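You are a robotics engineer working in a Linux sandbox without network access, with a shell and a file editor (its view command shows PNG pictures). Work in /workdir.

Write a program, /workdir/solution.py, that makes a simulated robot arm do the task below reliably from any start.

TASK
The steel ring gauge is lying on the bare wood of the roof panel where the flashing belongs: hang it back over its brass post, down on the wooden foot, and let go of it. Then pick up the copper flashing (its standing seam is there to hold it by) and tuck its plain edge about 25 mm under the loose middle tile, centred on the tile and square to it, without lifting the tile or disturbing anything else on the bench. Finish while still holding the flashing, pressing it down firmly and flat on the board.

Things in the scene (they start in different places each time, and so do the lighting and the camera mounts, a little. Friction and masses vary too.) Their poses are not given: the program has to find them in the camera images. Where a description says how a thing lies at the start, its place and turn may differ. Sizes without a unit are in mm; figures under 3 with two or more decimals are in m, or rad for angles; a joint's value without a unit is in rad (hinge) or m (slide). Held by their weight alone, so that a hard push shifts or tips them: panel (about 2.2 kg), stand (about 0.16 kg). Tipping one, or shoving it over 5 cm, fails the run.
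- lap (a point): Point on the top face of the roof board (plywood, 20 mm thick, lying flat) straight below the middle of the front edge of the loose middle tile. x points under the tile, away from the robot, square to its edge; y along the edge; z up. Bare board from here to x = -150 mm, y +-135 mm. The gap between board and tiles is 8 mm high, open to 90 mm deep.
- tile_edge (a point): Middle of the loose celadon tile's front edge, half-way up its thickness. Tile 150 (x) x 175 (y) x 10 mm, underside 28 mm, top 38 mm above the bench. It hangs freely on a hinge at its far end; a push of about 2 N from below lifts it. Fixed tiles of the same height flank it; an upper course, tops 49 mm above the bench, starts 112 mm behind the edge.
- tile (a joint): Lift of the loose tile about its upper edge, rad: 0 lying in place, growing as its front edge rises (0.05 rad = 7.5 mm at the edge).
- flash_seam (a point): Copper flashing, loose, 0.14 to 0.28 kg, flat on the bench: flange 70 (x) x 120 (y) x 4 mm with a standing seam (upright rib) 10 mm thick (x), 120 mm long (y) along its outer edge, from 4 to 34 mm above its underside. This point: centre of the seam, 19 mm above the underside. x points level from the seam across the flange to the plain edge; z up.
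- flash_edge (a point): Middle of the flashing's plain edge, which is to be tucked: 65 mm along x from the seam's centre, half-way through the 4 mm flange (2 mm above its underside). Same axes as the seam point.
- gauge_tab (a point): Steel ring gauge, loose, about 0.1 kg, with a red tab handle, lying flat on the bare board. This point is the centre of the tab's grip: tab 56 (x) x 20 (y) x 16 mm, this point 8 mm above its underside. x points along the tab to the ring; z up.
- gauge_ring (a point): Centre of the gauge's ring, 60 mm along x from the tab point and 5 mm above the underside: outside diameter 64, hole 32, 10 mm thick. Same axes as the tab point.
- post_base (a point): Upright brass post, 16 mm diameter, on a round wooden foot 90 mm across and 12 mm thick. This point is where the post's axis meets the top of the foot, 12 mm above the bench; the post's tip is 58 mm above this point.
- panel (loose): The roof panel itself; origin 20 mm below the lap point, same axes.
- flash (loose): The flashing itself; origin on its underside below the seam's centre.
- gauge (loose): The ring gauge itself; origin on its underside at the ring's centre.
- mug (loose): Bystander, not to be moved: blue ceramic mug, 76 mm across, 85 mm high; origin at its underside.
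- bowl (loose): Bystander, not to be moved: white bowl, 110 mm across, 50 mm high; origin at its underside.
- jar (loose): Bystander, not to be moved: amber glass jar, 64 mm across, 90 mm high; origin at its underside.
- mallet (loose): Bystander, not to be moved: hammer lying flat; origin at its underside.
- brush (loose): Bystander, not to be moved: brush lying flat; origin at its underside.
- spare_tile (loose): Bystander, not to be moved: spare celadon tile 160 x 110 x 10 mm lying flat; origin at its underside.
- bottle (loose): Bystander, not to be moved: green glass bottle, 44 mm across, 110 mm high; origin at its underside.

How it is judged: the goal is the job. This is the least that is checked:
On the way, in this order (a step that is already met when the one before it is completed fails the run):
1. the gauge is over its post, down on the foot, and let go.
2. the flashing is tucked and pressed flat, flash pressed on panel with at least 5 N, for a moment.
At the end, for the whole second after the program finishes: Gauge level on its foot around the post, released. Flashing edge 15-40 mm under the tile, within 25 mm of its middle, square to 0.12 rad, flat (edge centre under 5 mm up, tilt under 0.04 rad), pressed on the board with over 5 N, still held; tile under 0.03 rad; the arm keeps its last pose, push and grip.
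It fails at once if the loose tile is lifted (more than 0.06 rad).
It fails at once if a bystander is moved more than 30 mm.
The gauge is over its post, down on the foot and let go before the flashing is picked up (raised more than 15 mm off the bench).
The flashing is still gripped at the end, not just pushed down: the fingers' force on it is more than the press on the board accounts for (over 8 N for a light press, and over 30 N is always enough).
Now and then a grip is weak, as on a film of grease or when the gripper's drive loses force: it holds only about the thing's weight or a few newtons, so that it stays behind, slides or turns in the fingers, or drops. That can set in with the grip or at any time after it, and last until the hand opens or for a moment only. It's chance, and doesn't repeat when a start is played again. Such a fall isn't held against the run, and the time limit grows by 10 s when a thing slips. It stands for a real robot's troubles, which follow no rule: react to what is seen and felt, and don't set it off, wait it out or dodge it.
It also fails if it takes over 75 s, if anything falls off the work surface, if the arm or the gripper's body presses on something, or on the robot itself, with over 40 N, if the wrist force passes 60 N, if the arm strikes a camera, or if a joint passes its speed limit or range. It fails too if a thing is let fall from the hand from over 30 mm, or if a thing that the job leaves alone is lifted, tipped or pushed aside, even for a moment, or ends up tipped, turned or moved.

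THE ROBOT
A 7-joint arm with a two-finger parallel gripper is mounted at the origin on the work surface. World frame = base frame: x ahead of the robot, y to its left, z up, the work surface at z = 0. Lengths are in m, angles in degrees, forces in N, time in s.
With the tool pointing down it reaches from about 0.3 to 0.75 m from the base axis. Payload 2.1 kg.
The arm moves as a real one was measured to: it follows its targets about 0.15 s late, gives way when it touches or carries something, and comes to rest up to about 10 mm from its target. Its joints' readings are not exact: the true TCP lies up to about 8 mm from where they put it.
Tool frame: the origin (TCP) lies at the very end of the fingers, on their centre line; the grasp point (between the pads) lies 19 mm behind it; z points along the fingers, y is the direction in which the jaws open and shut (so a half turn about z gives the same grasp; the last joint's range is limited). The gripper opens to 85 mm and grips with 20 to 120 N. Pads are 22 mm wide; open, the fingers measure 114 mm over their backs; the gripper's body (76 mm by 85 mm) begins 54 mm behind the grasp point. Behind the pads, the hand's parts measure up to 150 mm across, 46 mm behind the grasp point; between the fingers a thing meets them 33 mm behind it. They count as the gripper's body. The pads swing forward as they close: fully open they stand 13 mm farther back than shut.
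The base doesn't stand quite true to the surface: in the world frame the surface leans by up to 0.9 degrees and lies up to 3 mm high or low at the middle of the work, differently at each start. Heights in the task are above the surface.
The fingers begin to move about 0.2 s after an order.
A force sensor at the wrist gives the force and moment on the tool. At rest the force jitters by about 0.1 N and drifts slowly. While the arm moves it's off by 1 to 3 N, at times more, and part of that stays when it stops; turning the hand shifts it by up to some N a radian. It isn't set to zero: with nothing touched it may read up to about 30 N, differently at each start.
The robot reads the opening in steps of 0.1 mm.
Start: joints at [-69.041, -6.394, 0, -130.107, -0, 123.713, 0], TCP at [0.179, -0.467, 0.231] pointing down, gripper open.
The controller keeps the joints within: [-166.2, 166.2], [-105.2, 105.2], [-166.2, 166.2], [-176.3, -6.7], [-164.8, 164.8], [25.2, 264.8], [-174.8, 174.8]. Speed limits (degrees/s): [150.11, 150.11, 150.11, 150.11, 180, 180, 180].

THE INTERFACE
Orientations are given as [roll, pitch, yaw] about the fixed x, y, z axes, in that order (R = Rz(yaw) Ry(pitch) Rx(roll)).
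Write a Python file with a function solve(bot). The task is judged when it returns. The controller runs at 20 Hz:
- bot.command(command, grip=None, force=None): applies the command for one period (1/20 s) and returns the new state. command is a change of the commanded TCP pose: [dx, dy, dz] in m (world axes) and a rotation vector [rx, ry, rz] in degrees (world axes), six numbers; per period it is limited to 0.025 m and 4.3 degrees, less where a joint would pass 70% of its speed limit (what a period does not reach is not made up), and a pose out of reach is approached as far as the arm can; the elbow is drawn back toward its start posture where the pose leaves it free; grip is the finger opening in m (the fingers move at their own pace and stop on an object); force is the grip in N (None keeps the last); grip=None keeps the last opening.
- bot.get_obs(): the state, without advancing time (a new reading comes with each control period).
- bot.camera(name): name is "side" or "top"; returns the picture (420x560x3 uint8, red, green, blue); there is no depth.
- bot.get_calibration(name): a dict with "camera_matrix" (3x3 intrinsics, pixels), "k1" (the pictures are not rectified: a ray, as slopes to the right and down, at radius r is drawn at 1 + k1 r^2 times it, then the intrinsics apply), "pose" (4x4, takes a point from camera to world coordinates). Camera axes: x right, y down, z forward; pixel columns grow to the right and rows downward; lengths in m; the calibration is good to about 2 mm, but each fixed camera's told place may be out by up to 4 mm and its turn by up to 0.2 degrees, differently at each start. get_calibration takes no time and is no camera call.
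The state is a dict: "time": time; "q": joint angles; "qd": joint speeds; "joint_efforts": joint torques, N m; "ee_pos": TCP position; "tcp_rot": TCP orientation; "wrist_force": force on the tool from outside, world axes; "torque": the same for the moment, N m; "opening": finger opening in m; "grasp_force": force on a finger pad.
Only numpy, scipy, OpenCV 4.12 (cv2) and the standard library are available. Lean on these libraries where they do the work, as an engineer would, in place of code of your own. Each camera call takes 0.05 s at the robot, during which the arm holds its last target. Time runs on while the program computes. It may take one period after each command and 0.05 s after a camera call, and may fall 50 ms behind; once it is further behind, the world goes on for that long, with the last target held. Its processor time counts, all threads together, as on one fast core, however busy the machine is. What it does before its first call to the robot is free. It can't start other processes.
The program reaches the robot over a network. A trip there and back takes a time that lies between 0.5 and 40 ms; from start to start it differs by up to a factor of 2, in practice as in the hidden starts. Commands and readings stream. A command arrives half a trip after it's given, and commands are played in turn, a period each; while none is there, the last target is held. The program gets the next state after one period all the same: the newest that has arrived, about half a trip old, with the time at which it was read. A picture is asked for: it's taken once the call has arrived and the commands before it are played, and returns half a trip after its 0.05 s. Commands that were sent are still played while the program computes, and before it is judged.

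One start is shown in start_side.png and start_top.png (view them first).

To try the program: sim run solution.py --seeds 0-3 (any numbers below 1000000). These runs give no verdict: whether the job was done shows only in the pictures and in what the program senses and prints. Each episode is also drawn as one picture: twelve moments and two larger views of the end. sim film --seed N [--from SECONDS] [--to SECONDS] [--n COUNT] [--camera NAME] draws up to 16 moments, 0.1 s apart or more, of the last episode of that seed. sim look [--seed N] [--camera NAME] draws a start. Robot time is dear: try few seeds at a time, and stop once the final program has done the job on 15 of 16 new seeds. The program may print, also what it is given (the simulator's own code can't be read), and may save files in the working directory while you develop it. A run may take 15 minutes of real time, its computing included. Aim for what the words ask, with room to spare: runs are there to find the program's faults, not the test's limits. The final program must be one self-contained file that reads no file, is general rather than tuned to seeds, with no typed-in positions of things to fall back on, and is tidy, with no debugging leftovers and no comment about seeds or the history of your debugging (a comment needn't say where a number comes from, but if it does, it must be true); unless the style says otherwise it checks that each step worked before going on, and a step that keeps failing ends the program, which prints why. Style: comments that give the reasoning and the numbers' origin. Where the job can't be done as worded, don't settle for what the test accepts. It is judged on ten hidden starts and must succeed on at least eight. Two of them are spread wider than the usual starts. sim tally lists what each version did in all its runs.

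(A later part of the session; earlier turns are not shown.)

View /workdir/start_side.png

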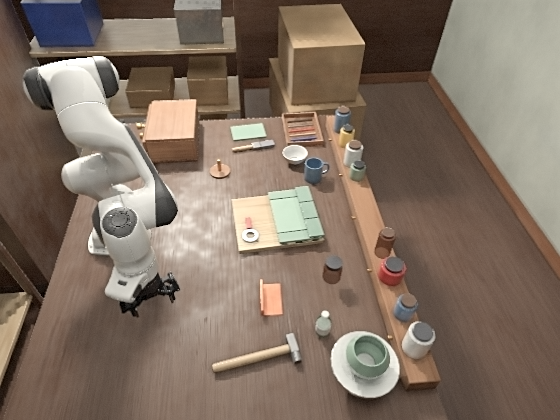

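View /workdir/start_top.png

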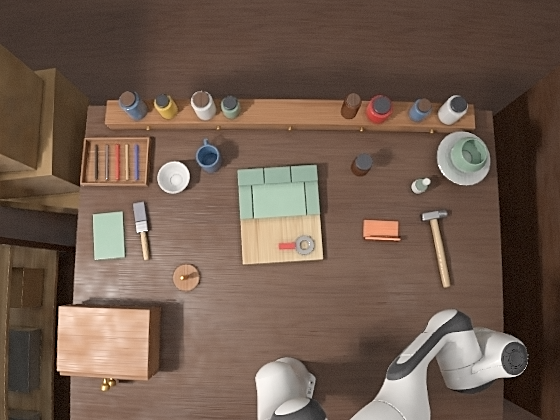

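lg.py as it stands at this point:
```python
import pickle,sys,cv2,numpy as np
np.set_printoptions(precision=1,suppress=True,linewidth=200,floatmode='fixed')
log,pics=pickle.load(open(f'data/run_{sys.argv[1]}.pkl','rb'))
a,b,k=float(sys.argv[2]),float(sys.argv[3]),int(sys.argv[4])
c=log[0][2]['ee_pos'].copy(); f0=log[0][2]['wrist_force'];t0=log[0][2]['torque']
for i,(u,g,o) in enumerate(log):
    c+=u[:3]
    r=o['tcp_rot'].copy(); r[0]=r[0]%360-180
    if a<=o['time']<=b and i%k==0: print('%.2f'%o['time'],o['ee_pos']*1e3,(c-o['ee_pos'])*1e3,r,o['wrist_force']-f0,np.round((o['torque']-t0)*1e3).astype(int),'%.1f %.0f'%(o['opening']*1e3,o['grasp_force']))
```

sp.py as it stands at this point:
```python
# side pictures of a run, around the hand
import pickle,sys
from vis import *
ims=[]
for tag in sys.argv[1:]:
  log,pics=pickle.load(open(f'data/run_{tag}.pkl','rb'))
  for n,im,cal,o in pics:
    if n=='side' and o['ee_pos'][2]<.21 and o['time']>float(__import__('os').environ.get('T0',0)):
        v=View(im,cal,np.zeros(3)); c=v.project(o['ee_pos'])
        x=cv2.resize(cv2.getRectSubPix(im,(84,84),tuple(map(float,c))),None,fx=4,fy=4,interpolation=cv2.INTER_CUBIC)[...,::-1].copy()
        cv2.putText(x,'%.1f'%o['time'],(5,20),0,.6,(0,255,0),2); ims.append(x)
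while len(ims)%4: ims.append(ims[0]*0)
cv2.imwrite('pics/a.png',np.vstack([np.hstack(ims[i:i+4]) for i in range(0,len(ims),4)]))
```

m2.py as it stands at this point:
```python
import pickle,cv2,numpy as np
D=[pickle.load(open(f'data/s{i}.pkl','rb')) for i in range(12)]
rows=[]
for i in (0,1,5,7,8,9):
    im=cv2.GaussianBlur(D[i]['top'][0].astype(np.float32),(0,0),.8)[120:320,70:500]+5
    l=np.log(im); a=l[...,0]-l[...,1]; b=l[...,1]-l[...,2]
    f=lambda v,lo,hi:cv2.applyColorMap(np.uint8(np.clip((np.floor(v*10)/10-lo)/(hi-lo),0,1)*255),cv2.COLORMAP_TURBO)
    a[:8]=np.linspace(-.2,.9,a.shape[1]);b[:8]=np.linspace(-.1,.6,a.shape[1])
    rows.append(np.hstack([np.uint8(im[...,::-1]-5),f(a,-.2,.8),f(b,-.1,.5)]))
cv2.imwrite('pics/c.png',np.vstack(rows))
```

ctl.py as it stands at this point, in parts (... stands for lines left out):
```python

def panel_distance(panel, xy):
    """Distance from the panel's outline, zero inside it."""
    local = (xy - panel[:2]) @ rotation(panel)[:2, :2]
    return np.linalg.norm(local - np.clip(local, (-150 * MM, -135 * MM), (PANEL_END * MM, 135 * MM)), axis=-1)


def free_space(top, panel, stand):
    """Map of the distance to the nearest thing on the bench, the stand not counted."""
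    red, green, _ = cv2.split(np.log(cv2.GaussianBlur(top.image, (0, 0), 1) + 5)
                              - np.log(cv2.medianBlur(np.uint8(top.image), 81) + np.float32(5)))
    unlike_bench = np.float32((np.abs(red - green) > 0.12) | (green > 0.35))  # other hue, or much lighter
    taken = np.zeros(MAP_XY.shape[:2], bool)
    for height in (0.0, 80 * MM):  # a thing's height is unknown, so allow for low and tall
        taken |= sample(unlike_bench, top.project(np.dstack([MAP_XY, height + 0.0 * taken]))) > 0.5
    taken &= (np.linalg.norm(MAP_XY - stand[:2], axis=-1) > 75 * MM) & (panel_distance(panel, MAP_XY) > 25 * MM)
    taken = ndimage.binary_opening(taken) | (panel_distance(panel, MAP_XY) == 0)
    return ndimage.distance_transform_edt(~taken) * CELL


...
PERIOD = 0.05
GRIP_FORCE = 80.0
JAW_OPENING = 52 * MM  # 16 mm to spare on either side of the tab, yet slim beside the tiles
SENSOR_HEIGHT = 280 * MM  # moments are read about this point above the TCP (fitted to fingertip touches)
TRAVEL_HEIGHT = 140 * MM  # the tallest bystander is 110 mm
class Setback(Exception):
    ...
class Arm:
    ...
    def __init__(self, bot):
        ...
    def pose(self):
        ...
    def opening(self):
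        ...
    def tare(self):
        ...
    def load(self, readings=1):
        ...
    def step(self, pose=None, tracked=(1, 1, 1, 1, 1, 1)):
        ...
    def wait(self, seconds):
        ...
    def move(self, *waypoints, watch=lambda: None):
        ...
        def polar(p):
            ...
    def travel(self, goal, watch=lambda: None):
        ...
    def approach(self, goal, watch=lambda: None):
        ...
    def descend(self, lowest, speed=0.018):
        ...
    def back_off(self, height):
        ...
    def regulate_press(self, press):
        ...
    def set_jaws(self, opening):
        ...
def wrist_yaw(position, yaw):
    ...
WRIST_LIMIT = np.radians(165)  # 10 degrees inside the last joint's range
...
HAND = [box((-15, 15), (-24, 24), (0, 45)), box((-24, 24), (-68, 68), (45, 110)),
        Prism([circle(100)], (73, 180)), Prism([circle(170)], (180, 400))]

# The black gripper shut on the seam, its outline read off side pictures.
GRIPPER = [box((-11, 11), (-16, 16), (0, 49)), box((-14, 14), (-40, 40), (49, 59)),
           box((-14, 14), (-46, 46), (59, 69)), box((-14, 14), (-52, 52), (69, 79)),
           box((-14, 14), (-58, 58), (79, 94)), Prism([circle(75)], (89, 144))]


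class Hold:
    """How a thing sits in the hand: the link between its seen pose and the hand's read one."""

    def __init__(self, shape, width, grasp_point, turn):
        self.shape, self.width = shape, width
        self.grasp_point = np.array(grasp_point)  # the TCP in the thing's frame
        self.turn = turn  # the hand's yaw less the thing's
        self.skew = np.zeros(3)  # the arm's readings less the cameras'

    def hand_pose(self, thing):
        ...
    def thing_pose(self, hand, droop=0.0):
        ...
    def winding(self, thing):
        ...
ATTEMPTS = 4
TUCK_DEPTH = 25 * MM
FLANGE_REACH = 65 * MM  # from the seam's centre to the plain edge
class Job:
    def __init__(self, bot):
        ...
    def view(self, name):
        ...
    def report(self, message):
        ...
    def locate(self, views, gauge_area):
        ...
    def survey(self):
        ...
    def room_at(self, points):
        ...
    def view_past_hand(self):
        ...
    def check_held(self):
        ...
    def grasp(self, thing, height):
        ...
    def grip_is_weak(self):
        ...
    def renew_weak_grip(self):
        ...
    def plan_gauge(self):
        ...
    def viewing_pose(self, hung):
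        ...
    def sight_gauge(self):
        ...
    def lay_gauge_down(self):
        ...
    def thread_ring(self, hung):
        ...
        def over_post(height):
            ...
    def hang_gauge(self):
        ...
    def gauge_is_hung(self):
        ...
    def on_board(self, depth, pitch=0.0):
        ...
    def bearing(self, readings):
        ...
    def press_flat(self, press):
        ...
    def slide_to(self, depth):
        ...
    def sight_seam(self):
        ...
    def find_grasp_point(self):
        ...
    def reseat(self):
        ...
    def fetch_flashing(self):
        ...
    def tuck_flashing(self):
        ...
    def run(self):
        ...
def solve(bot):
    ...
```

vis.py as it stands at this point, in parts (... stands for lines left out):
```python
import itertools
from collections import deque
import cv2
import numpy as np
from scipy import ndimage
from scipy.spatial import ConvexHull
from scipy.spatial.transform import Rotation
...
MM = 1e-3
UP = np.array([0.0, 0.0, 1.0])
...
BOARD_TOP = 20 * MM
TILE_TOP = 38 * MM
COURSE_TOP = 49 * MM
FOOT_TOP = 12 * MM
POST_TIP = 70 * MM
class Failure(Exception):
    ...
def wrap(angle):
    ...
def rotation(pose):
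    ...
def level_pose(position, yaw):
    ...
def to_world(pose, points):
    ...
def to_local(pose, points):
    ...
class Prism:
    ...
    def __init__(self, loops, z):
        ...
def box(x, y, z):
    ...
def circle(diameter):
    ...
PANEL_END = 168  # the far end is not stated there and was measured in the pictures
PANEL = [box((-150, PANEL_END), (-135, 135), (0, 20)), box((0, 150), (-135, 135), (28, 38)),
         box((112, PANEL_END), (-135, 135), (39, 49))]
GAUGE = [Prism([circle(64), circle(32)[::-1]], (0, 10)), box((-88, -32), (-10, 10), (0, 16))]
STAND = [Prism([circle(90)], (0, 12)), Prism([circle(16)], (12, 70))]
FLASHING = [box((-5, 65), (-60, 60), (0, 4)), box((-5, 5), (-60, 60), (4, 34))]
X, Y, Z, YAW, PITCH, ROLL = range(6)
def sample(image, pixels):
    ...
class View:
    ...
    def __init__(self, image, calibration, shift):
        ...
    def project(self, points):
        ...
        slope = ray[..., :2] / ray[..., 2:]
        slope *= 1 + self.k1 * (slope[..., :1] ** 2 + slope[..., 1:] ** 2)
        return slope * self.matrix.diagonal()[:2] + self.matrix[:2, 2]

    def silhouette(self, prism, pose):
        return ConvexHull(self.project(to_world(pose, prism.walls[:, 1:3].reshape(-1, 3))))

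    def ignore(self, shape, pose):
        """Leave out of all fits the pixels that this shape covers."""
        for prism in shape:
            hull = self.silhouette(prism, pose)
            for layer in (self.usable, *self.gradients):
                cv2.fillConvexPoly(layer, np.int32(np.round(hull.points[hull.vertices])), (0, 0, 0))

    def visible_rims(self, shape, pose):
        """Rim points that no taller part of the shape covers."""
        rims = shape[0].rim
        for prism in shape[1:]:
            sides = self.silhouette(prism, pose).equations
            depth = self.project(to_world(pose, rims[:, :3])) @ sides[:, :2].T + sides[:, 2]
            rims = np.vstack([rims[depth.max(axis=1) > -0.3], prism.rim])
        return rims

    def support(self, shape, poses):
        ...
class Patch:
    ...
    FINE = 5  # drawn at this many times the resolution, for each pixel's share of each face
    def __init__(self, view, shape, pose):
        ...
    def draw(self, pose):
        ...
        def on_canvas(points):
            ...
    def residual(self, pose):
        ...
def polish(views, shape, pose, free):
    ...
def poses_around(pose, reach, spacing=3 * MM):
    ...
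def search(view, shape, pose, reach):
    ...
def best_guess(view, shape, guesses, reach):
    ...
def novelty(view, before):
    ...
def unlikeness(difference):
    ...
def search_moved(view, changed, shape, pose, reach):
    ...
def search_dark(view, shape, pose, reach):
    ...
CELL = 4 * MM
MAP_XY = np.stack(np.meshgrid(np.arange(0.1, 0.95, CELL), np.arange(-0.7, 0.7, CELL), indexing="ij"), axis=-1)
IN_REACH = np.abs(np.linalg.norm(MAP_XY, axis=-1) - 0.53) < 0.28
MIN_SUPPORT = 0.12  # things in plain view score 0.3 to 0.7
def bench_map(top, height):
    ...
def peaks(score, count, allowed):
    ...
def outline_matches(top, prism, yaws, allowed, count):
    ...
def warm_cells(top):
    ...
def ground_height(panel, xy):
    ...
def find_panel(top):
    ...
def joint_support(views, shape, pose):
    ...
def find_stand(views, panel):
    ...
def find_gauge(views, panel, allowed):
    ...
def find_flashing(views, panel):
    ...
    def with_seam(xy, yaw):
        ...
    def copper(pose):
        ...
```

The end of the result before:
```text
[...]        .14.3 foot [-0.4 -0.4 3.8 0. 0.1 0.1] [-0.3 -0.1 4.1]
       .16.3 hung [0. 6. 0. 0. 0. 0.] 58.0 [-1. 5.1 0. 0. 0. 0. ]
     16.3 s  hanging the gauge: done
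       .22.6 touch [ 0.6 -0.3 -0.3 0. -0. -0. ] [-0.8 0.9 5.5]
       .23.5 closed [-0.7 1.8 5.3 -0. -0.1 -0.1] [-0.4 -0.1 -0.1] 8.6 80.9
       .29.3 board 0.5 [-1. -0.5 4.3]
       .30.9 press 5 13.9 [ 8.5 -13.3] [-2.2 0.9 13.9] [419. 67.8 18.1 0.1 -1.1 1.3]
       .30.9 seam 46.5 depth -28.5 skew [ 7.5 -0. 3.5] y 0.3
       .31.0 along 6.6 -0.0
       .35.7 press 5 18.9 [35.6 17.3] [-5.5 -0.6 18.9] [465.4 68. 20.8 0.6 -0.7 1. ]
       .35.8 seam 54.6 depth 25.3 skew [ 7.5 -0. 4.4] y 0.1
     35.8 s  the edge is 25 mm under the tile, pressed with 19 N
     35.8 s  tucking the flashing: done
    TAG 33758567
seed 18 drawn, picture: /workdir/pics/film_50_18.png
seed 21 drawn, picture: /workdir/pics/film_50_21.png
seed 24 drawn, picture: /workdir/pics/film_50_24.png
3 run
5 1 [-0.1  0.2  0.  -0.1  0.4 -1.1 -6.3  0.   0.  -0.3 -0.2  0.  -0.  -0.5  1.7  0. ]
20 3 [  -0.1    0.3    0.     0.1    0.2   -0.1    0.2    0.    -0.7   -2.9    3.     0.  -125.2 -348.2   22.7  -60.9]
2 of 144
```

```bash
cd /workdir; cat > t8.py <<'E'
import pickle,sys
exec(open('vis.py').read()+open('ctl.py').read())
np.set_printoptions(precision=1,suppress=True,linewidth=200)
for tag in sys.argv[1:]:
    log,pics=pickle.load(open(f'data/run_{tag}.pkl','rb'))
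    def pan(pp):
        top,side=[View(p[1],p[2],np.zeros(3)) for p in pp]
        p=find_panel(top); p2,_=polish([side],PANEL,search(side,PANEL,p,24*MM)[0],[0,1,3]); m=(p+p2)/2
        top.eye=top.eye+(m-p)[:3]; side.eye=side.eye+(m-p2)[:3]; return [top,side],m
    V0,m0=pan(pics[:2]); V,m=pan(pics[-2:]); s0=find_stand(V0,m0); s1=find_stand(V,m); g=find_gauge(V,m,IN_REACH); print(DBG[-2:])
    for v in V: v.ignore(PANEL[1:],m)
    f,mis=min((polish(V,FLASHING,level_pose(to_world(m,[x*MM,y*MM,.02]),m[3]),[X,Y,YAW]) for x in(-46,-40,-34) for y in(-8,0,8)),key=lambda r:r[1])
    print(tag,'edge',to_local(m,to_world(f,[.065,0,0]))[:2]*1e3,'yaw %.1f'%np.degrees(f[3]-m[3]),'panel moved',(m-m0)[:2]*1e3,'stand moved',(s1-s0)[:3]*1e3,'gauge',(g-s1)[:3]*1e3)
E
python3 t8.py 33007338 37951394 33758567; python3 lg.py 37951394 22.5 31.5 5;python3 lg.py 33758567 29 36.5 4; python3 sp.py 33007338 33758567
```

View /workdir/pics/a.png

```text
[array([33.9, 50.6], dtype=float32), array([54.8, 33.8])]
33007338 edge [25.4  3.8] yaw 1.0 panel moved [-0.3  0. ] stand moved [ 0.5 -0.5  1.1] gauge [2.  7.1 9.9]
[array([31.7, 55.9], dtype=float32), array([41.5, 27.6])]
37951394 edge [27.1 -3.1] yaw 2.0 panel moved [-0.1  0.2] stand moved [-0.3  0.2 -0.6] gauge [ 0.4  2.5 11.1]
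[array([32.2, 61.8], dtype=float32), array([62.7, 35.6])]
33758567 edge [23.3 -3.8] yaw 0.3 panel moved [0.2 0. ] stand moved [-0.3 -0.4  1.4] gauge [-0.1  5.5 11.1]
22.66 [479.4 402.2  12.4] [-2.7  0.4  3.4] [  0.4   0.2 -81.1] [ 0.3 -0.2 -1.1] [ 34 -67  19] 8.6 81
22.91 [478.9 401.7  12.0] [-1.5  1.9  8.5] [  0.3   0.2 -81.1] [ 0.4 -0.2  0.6] [-47  33  39] 8.6 81
23.16 [481.2 404.1  18.8] [-3.8 -0.3 32.0] [  0.7   0.4 -81.1] [ 0.2 -0.1 -2.9] [  4 -36  29] 8.6 81
23.41 [484.7 406.2  60.1] [-8.2 -3.1 39.7] [  1.0   0.4 -81.1] [ 0.7  0.3 -2.8] [  5 -35  17] 8.6 81
23.66 [483.4 402.5 113.5] [ -4.8 -12.5  23.3] [  0.9   0.1 -80.2] [-1.4  0.8 -1.0] [57 -2 19] 8.6 81
23.91 [488.1 382.2 140.9] [ -3.2 -25.7   8.8] [  0.4  -0.7 -73.0] [ 0.2  0.5 -1.0] [123  -9   8] 8.6 81
24.16 [496.7 337.7 142.4] [ -6.6 -26.4   7.1] [ -0.9  -0.9 -57.8] [-0.4  0.8 -1.2] [ 90 -84 -20] 8.6 81
24.41 [497.7 289.1 142.2] [ -5.9 -21.7   7.1] [ -2.3  -0.1 -39.1] [ 0.4 -0.4 -2.6] [ 92 -87 -80] 8.6 81
24.66 [495.7 245.4 143.2] [ -5.7 -20.7   5.9] [ -2.5   1.0 -19.9] [-0.3  0.8 -0.7] [ 112  -55 -151] 9.3 39
24.91 [491.8 204.2 142.4] [ -6.8 -20.7   6.6] [-1.8  1.9 -0.6] [-0.8  1.1 -0.0] [ 105  -53 -241] 9.6 24
25.16 [484.9 163.7 142.3] [ -8.2 -19.6   6.4] [-0.8  2.4 18.6] [-0.0  0.6 -2.2] [  70  -42 -313] 9.6 24
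25.41 [474.9 125.0 142.3] [ -9.5 -18.4   6.3] [ 0.3  2.5 37.9] [ 0.1 -0.9 -2.5] [  38  -31 -382] 9.6 24
25.66 [462.0  89.7 141.5] [ -7.8 -12.0  -1.0] [ 1.4  2.2 56.7] [-0.5 -0.9 -1.8] [ -17  -18 -431] 9.6 24
25.91 [449.7  68.0 129.6] [ 0.3 -2.1 -7.2] [ 1.8  1.4 70.5] [-1.1 -0.7 -1.7] [ -33  -13 -452] 9.6 24
26.16 [445.1  63.7 115.3] [11.0  3.5 -8.8] [ 0.9  0.4 76.6] [-1.7 -0.2 -1.8] [ -29   73 -452] 9.6 24
26.41 [449.7  65.0 102.5] [10.0  3.4 -4.0] [ 0.3 -0.1 77.1] [-0.6 -0.3 -2.3] [ -12   74 -447] 9.6 24
26.66 [452.6  65.4  96.2] [ 8.0  3.9 -3.0] [ 0.4 -0.1 76.9] [-0.6 -0.5 -2.0] [ -16   34 -459] 9.6 24
26.91 [452.9  66.3  91.1] [ 7.4  3.4 -5.8] [ 0.5 -0.1 76.7] [-1.1 -0.1 -1.6] [ -21   49 -455] 9.6 24
27.16 [453.3  66.6  82.8] [ 7.0  3.3 -3.9] [ 0.6  0.0 76.2] [-0.6 -0.4 -1.8] [ -16   57 -465] 9.6 24
27.41 [453.9  66.9  76.9] [ 5.9  3.2 -7.0] [ 0.5  0.0 75.9] [-0.8 -0.4 -1.9] [  -8   49 -453] 9.6 24
27.66 [453.7  67.0  66.4] [ 5.4  3.1 -9.9] [ 0.6  0.1 75.8] [-0.9 -0.4 -2.2] [  -4   41 -457] 9.6 24
27.91 [453.3  67.1  52.3] [ 5.7  3.1 -6.3] [ 0.6  0.1 75.7] [-1.0 -0.1 -2.1] [  -8   46 -460] 9.6 24
28.16 [453.6  67.2  42.7] [ 4.9  2.9 -5.3] [ 0.5  0.0 75.5] [-0.3  0.1 -2.1] [  -4   47 -457] 9.6 24
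28.41 [453.3  67.3  35.5] [ 4.9  2.8 -1.9] [ 0.5  0.0 75.5] [-0.8 -0.2 -2.0] [ -10   59 -459] 9.6 24
28.66 [454.0  67.5  33.8] [ 3.7  2.4 -5.5] [ 0.3 -0.0 75.5] [-1.4 -0.4  0.5] [ -49   76 -460] 9.6 24
28.91 [454.4  67.8  32.1] [4.5 2.6 0.9] [ 0.2 -0.1 75.5] [-1.6 -0.5  1.9] [-121   92 -465] 9.6 25
29.16 [454.8  67.9  32.3] [4.1 2.4 0.8] [ 0.2 -0.2 75.5] [-0.7 -0.4  0.1] [  -8   29 -455] 25.8 0
29.41 [455.0  67.8  32.5] [-1.2 -0.3  9.2] [ 0.1 -0.2 75.5] [-0.7 -0.4 -0.4] [   8   50 -455] 25.9 0
29.66 [458.4  66.7  37.5] [-5.1  0.9  4.3] [-0.4 -0.5 75.4] [-0.4 -0.4  0.0] [  -6   32 -457] 25.9 0
29.91 [457.6  67.2  37.3] [-6.6  0.4  1.7] [-0.4 -0.5 75.5] [-0.7 -0.3  0.0] [  -9   32 -461] 25.9 0
30.16 [453.9  67.5  35.4] [-3.7  0.1 -4.2] [-0.0 -0.3 75.6] [-0.6 -0.2 -0.1] [ -12   48 -457] 25.9 0
30.41 [449.9  67.3  30.6] [ 3.1  0.6 -8.8] [ 0.6 -0.1 75.7] [-0.3 -0.5  0.3] [  10   -8 -456] 25.9 0
30.66 [452.9  67.6  31.2] [3.8 0.4 5.7] [ 0.4 -0.2 75.7] [-1.6 -0.6 -0.3] [ -17   91 -457] 25.9 0
30.91 [458.1  68.5  34.9] [-5.7 -1.3 -0.1] [ 0.3 -0.2 75.7] [-0.6 -0.5  0.2] [   1   23 -445] 25.9 0
31.16 [456.6  68.4  34.9] [-3.3 -1.0  0.2] [ 0.6 -0.1 75.7] [-0.7 -0.3  0.5] [ -54 -106 -437] 8.5 79
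31.41 [456.4  68.4  34.7] [-3.2 -1.0 -7.0] [ 0.6 -0.1 75.7] [-0.1 -0.3  2.2] [ -76 -363 -449] 8.5 80
29.02 [415.4  67.6  34.2] [ 6.3  0.8 -3.1] [ -0.4  -0.0 -89.5] [ 0.3  0.7 -1.7] [ 28 -72 -22] 8.6 80
29.22 [415.4  67.5  31.6] [ 6.0  0.9 -5.6] [ -0.4  -0.0 -89.5] [-1.8  0.3  3.4] [182  58  27] 8.6 81
29.42 [417.4  67.6  31.2] [ 4.1  0.8 -6.2] [  0.0   0.0 -89.5] [-0.8  0.4  2.6] [187   9  36] 8.6 81
29.62 [418.1  67.5  30.3] [  3.4   0.9 -11.0] [  0.5   0.1 -89.5] [-2.1  0.2  6.8] [406 141  85] 8.6 82
29.82 [418.8  67.3  29.5] [  2.7   1.1 -12.1] [  1.1   0.2 -89.5] [-3.9  0.5 15.0] [772 986 157] 8.6 83
30.02 [419.0  67.4  29.5] [ 2.5  1.1 -9.8] [  1.3   0.3 -89.6] [-4.3  0.1 15.5] [ 659 1140  209] 8.6 83
30.22 [419.0  67.4  29.5] [ 2.5  1.0 -8.4] [  1.2   0.6 -89.8] [-2.2  0.3 10.8] [459 605 104] 8.6 83
30.42 [418.9  67.6  29.5] [ 2.5  0.8 -9.7] [  1.1   1.0 -89.9] [-0.8  0.7  8.5] [172 140  70] 8.6 82
30.62 [418.9  67.6  29.5] [  2.5   0.8 -12.0] [  1.1   1.2 -89.9] [-1.3  1.2  9.8] [ 35 221  57] 8.6 82
30.82 [418.9  67.6  29.5] [  2.5   0.8 -13.1] [  1.1   1.3 -89.9] [-2.1  1.4 12.3] [ 74 463  64] 8.6 83
31.15 [419.1  67.7  29.5] [  6.3   0.9 -10.6] [  1.1   1.4 -90.0] [-2.2  0.5 12.2] [-389  476   11] 8.6 83
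31.35 [420.9  67.8  30.1] [ 3.3  0.6 -5.6] [  1.1   2.2 -90.5] [-2.5  0.4  8.8] [-628  636 -157] 8.6 82
31.55 [421.3  67.8  30.3] [ 4.6  0.8 -2.0] [  1.2   2.2 -90.5] [-2.3 -0.1  6.6] [-694  575 -150] 8.6 82
31.75 [423.7  68.7  30.9] [ 8.8  0.8 -2.3] [  1.2   2.0 -89.9] [-0.3  0.3 -1.7] [-103   58  -32] 8.6 81
31.95 [430.9  70.3  30.5] [ 8.6 -0.3 -5.0] [  1.0   1.7 -89.1] [-0.4  0.9  0.5] [-194   42  -58] 8.6 81
32.15 [438.8  70.6  30.1] [ 5.3 -0.2 -5.6] [  0.9   1.5 -89.3] [-1.7  0.5  3.9] [-352  107  -92] 8.6 81
32.35 [443.7  71.2  30.2] [ 5.2 -0.2 -5.2] [  0.8   1.4 -89.5] [-1.5  0.3  3.9] [-316   20  -85] 8.6 81
32.55 [448.5  71.7  30.4] [ 5.6 -0.2 -5.2] [  0.7   1.3 -89.6] [-0.9  0.7  3.1] [-275   -7  -67] 8.6 81
32.75 [453.7  72.3  30.6] [ 5.0 -0.2 -5.3] [  0.6   1.3 -89.6] [-1.5  0.5  3.5] [-278  -14  -62] 8.6 81
32.95 [458.2  72.9  30.7] [ 4.4 -0.3 -5.2] [  0.6   1.3 -89.6] [-1.3  0.4  3.8] [-290  -19  -69] 8.6 81
33.15 [462.0  73.4  30.8] [ 4.2 -0.4 -5.1] [  0.6   1.3 -89.5] [-1.3  0.5  3.3] [-275  -11  -62] 8.6 81
33.35 [465.5  73.8  30.9] [ 3.7 -0.5 -5.1] [  0.6   1.3 -89.5] [-1.0  0.6  3.2] [-263   -4  -60] 8.6 81
33.55 [468.4  74.2  30.9] [ 3.1 -0.7 -4.9] [  0.6   1.3 -89.5] [-1.1  0.4  3.6] [-251  -13  -53] 8.6 81
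33.75 [470.5  74.5  31.0] [ 2.5 -0.8 -4.7] [  0.6   1.3 -89.5] [-1.2  0.3  3.5] [-244  -19  -47] 8.6 81
33.95 [471.8  74.6  31.0] [ 2.0 -0.9 -4.6] [  0.5   1.2 -89.5] [-1.0  0.3  3.3] [-246   -8  -58] 8.6 81
34.15 [472.7  74.7  31.0] [ 1.3 -1.0 -4.5] [  0.6   1.2 -89.5] [-1.2  0.4  3.3] [-227  -21  -54] 8.6 81
34.35 [472.8  74.7  31.0] [ 1.0 -1.0 -4.4] [  0.6   1.2 -89.5] [-1.3  0.4  3.3] [-220   -1  -51] 8.6 81
34.55 [472.8  74.7  31.0] [ 1.0 -1.0 -7.4] [  0.6   1.2 -89.5] [-1.4  0.4  3.5] [-177   25  -67] 8.6 81
34.75 [472.6  74.6  30.7] [  1.2  -0.9 -13.0] [  0.5   1.1 -89.4] [-1.6  0.4  8.1] [ -95 -199  -88] 8.6 82
34.95 [472.4  74.5  30.4] [  1.4  -0.9 -17.3] [  0.5   1.0 -89.4] [-3.0  0.1 13.4] [ 20  24 -80] 8.6 83
35.15 [472.4  74.5  30.3] [  1.3  -0.9 -17.6] [  0.6   1.0 -89.4] [-6.7 -0.2 22.5] [  -6 1092  -64] 8.6 84
35.35 [472.5  74.6  30.3] [  1.3  -0.9 -13.0] [  0.6   1.0 -89.4] [-6.8 -0.3 21.5] [  16 1127  -54] 8.6 84
35.55 [472.7  74.5  30.4] [  1.1  -0.9 -11.1] [  0.7   1.0 -89.4] [-5.1 -0.1 16.8] [ 46 761 -30] 8.6 83
35.82 [472.7  74.5  30.4] [ 1.0 -0.9 -0.9] [  0.7   1.0 -89.4] [-5.2  0.2 16.8] [122 848 -49] 8.6 83
36.02 [472.9  74.5  30.6] [ 0.8 -0.9 -1.1] [  0.8   1.0 -89.4] [0.1 0.4 0.3] [-30   9 -14] 12.2 0
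36.22 [471.1  73.9  29.5] [ 2.7 -0.2 -0.1] [  0.6   0.9 -89.5] [ 0.3  0.4 -0.0] [-24 -67 -18] 25.9 0
36.42 [471.2  73.8  29.7] [2.4 1.1 9.3] [  0.6   0.9 -89.5] [ 0.0  0.4 -0.3] [-25 -37  -5] 25.9 0
```

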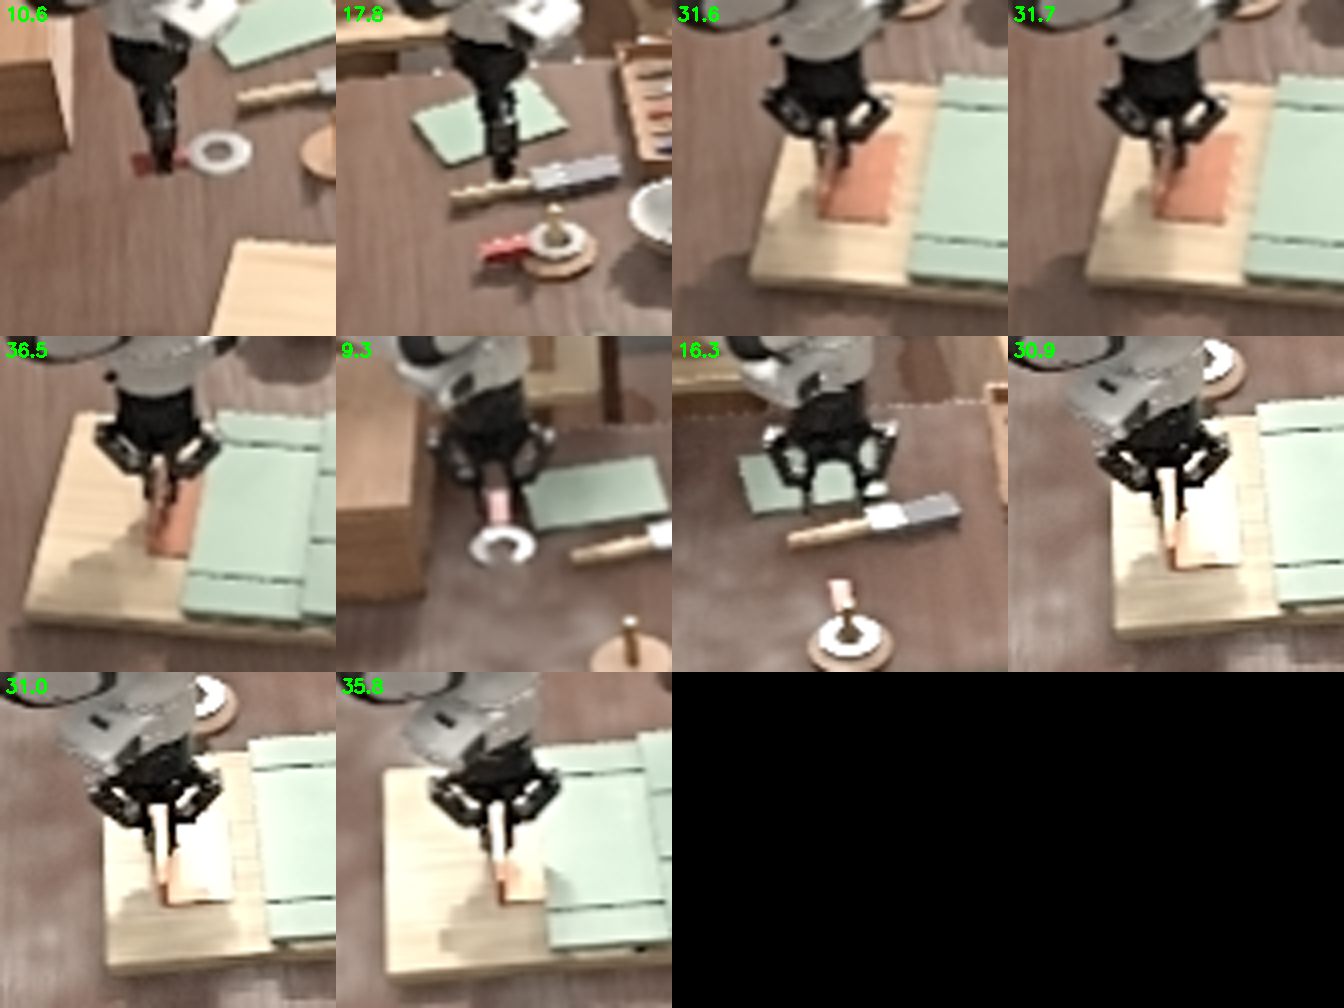

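```bash
cd /workdir; cat > t9.py <<'E'
import pickle,sys
exec(open('vis.py').read()+open('ctl.py').read())
ims=[]
for i in (0,1,3,5,9,14,21,24):
    d=pickle.load(open(f'data/s{i}.pkl','rb')); V=[View(*d[n],np.zeros(3)) for n in('top','side')]
    p=find_panel(V[0]); s=find_stand(V,p); r=free_space(V[0],p,s)
    im=np.uint8(np.dstack(bench_map(V[0],0)[::-1])); im[r==0]=im[r==0]//2+(120,0,0); ims.append(cv2.resize(im[::-1,::-1],None,fx=1.5,fy=1.5))
row=[]
for v,sl in zip(V,((slice(280,410),slice(30,205)),(slice(70,200),slice(90,265)))): row.append(cv2.resize(np.uint8(v.image[sl][...,::-1]),None,fx=3,fy=3))
cv2.imwrite('pics/a.png',np.vstack([np.hstack(row)]+[np.hstack(ims[i:i+2]) for i in range(0,8,2)]))
E
python3 t9.py
```

View /workdir/pics/a.png

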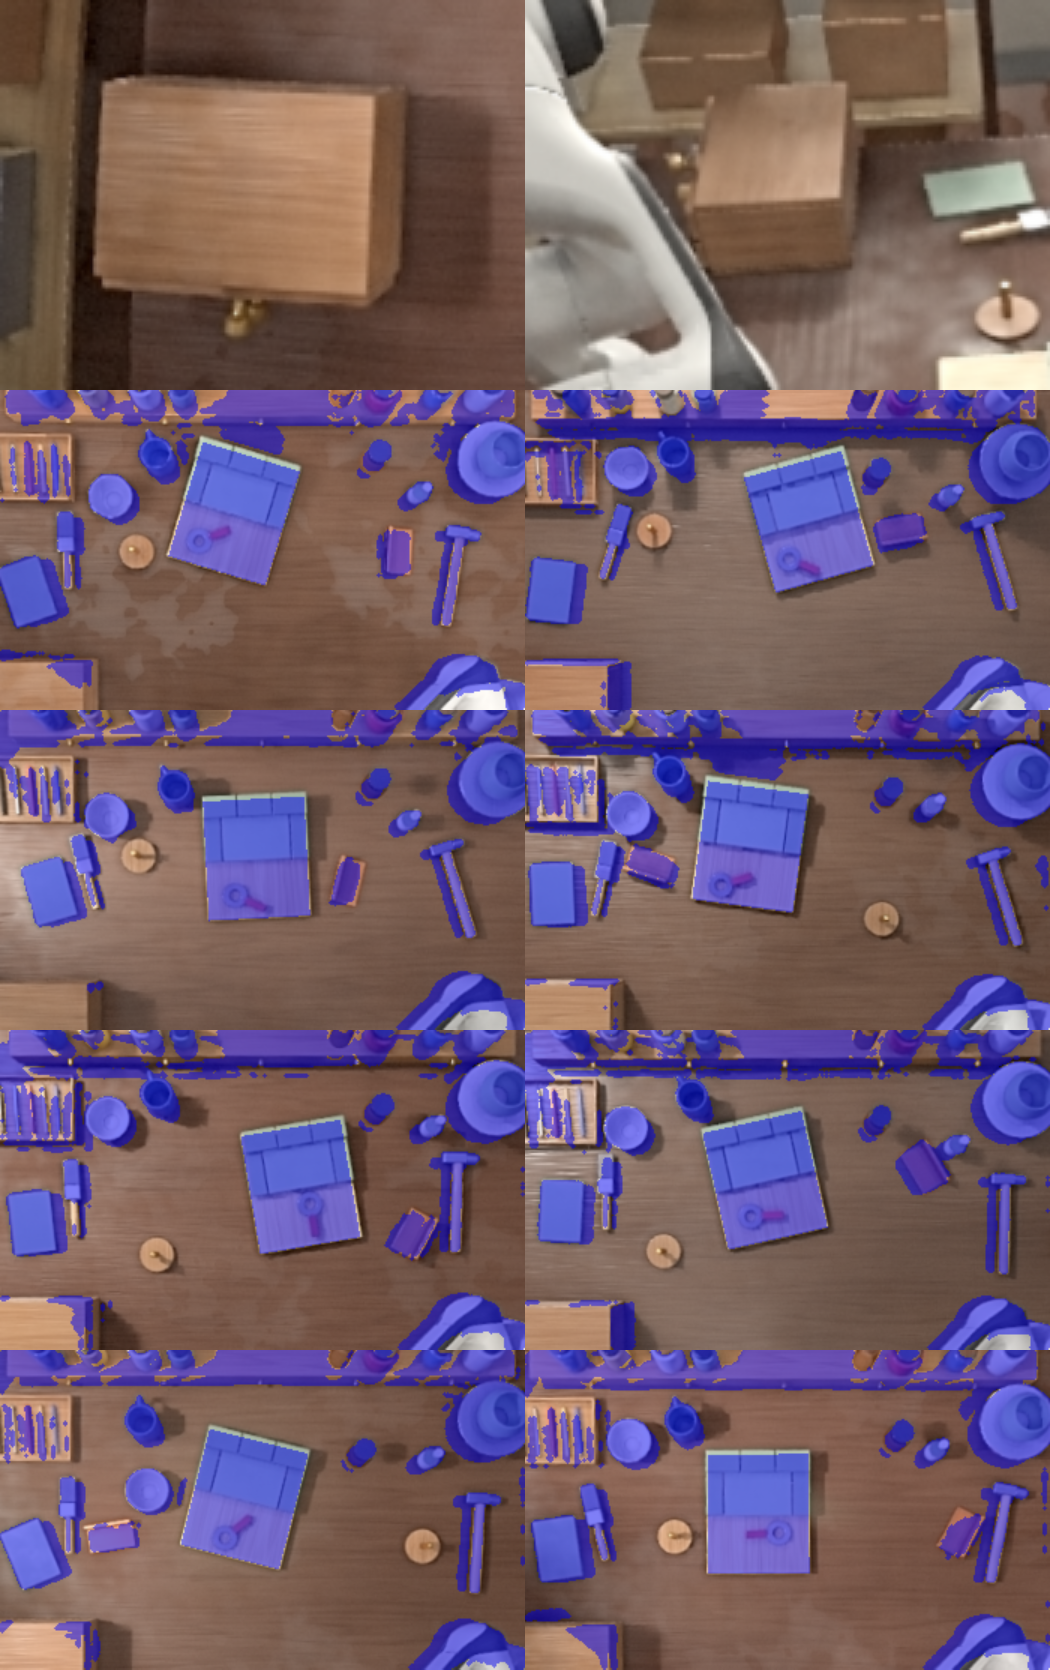

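```bash
cd /workdir; python3 - <<'E'
def cut(a,b,new):
    global s
    i=s.index(a); j=s.index(b,i); s=s[:i]+new+s[j:]
def rep(a,b):
    global s
    assert a in s,a
    s=s.replace(a,b)
s=open('ctl.py').read()
cut("def free_space","    taken = np.zeros",'''def unlike_bench(view):
    """1 where the picture has another hue than the bench around it, or is much lighter."""
    red, green, _ = cv2.split(np.log(cv2.GaussianBlur(view.image, (0, 0), 1) + 5)
                              - np.log(cv2.medianBlur(np.uint8(view.image), 81) + np.float32(5)))
    return np.float32((np.abs(red - green) > 0.12) | (green > 0.35))


def headroom(views, known, points):
    """For an (n, m, 3) array of points in the air, a lower bound of the distance to any bystander.

    A point is at least as far from a thing as it appears to be in either picture.
    `known` lists the (shape, pose) pairs that are not bystanders.
    """
    distances = []
    for view in views:
        things = unlike_bench(view)
        for shape, pose in known:
            things[ndimage.binary_dilation(view.covered(shape, pose), iterations=2)] = 0
        pixels = cv2.distanceTransform(np.uint8(~ndimage.binary_opening(things)), cv2.DIST_L2, 5)
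        pixel_size = np.linalg.norm(points - view.eye, axis=-1) / view.matrix[0, 0]
        distances.append(sample(pixels, view.project(points)) * pixel_size)
    return np.max(distances, axis=0)


def free_space(top, panel, stand):
    """Map of the distance to the nearest thing on the bench, the stand not counted."""
    things = unlike_bench(top)
''')
rep("sample(unlike_bench, top","sample(things, top")
rep('''

class Hold:''','''

def seam_grasp(views, panel, flashing):
    """Where along the seam to grasp: the middle, unless a knuckle would come near a tall bystander."""
    profile = [(41, 20), (55, 45), (72, 70), (72, 90), (60, 110)]  # the open hand's half width and height, mm
    hand = np.array([(side * x, y, z) for x, z in profile for side in (-1, 1) for y in (-15, 0, 15)]) * MM
    shifts = np.arange(-40, 41, 10) * MM
    points = to_world(flashing, hand + shifts[:, None, None] * (0, 1, 0))
    room = headroom(views, [(PANEL, panel), (FLASHING, flashing)], points).min(axis=1)
    DBG.append(room * 1e3)
    return shifts[np.argmax(np.minimum(room, 18 * MM) - 0.1 * np.abs(shifts))]


class Hold:''')
open('ctl.py','w').write(s)
s=open('vis.py').read()
cut("    def ignore(","    def visible_rims",'''    def covered(self, shape, pose):
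        mask = np.zeros(self.usable.shape, np.uint8)
        for prism in shape:
            hull = self.silhouette(prism, pose)
            cv2.fillConvexPoly(mask, np.int32(np.round(hull.points[hull.vertices])), 1)
        return mask > 0

    def ignore(self, shape, pose):
        """Leave out of all fits the pixels that this shape covers."""
        mask = self.covered(shape, pose)
        for layer in (self.usable, *self.gradients):
            layer[mask] = 0

''')
open('vis.py','w').write(s)
E
cat > t9.py <<'E'
import pickle,sys
exec(open('vis.py').read()+open('ctl.py').read())
ims=[]
for i in range(36):
    d=pickle.load(open(f'data/s{i}.pkl','rb')); V=[View(*d[n],np.zeros(3)) for n in('top','side')]
    p=find_panel(V[0]); p2,_=polish([V[1]],PANEL,search(V[1],PANEL,p,24*MM)[0],[0,1,3])
    m=(p+p2)/2; V[0].eye=V[0].eye+(m-p)[:3]; V[1].eye=V[1].eye+(m-p2)[:3]
    f=find_flashing(V,m); y0=seam_grasp(V[:1],m,f); y=seam_grasp(V,m,f)
    if y0 or y:
        print(i,y0,y,np.int32(DBG[-2]),np.int32(DBG[-1]))
        for v in V:
            c=np.round(v.project(f[:3]+.04*UP)); im=cv2.resize(cv2.getRectSubPix(np.uint8(v.image),(81,81),tuple(c)),None,fx=3,fy=3)[...,::-1].copy()
            for yy,col in((0,(0,0,255)),(y,(0,255,0))):
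                q=v.project(to_world(f,[(-.072,yy-.015,.08),(.072,yy-.015,.08),(.072,yy+.015,.08),(-.072,yy+.015,.08)])); cv2.polylines(im,[np.int32((q-c+40.5)*3)],True,col)
            cv2.putText(im,str(i),(3,15),0,.5,(0,255,255)); ims.append(im)
while len(ims)%6: ims.append(ims[0]*0)
cv2.imwrite('pics/a.png',np.vstack([np.hstack(ims[i:i+6]) for i in range(0,len(ims),6)]))
E
OPENBLAS_NUM_THREADS=1 python3 t9.py
```

View /workdir/pics/a.png

```text
4 0.02 0.01 [ 0  3  7  7  8  7 11 10  3] [ 3  7  9 10 13 22 30 33 31]
9 0.04 0.0 [ 0  0  0  0  0  0  0  8 16] [11 11 15 19 24 30 38 45 51]
13 0.02 0.02 [13 13 12 13 13 16 19 22 27] [13 13 12 13 13 16 19 22 27]
14 0.04 0.04 [0 0 0 0 0 0 0 0 8] [ 0  0  0  0  0  0  0  3 11]
24 0.0 0.02 [0 0 0 0 0 0 0 0 0] [ 6  7  9 10 11 15 17 20 24]
```

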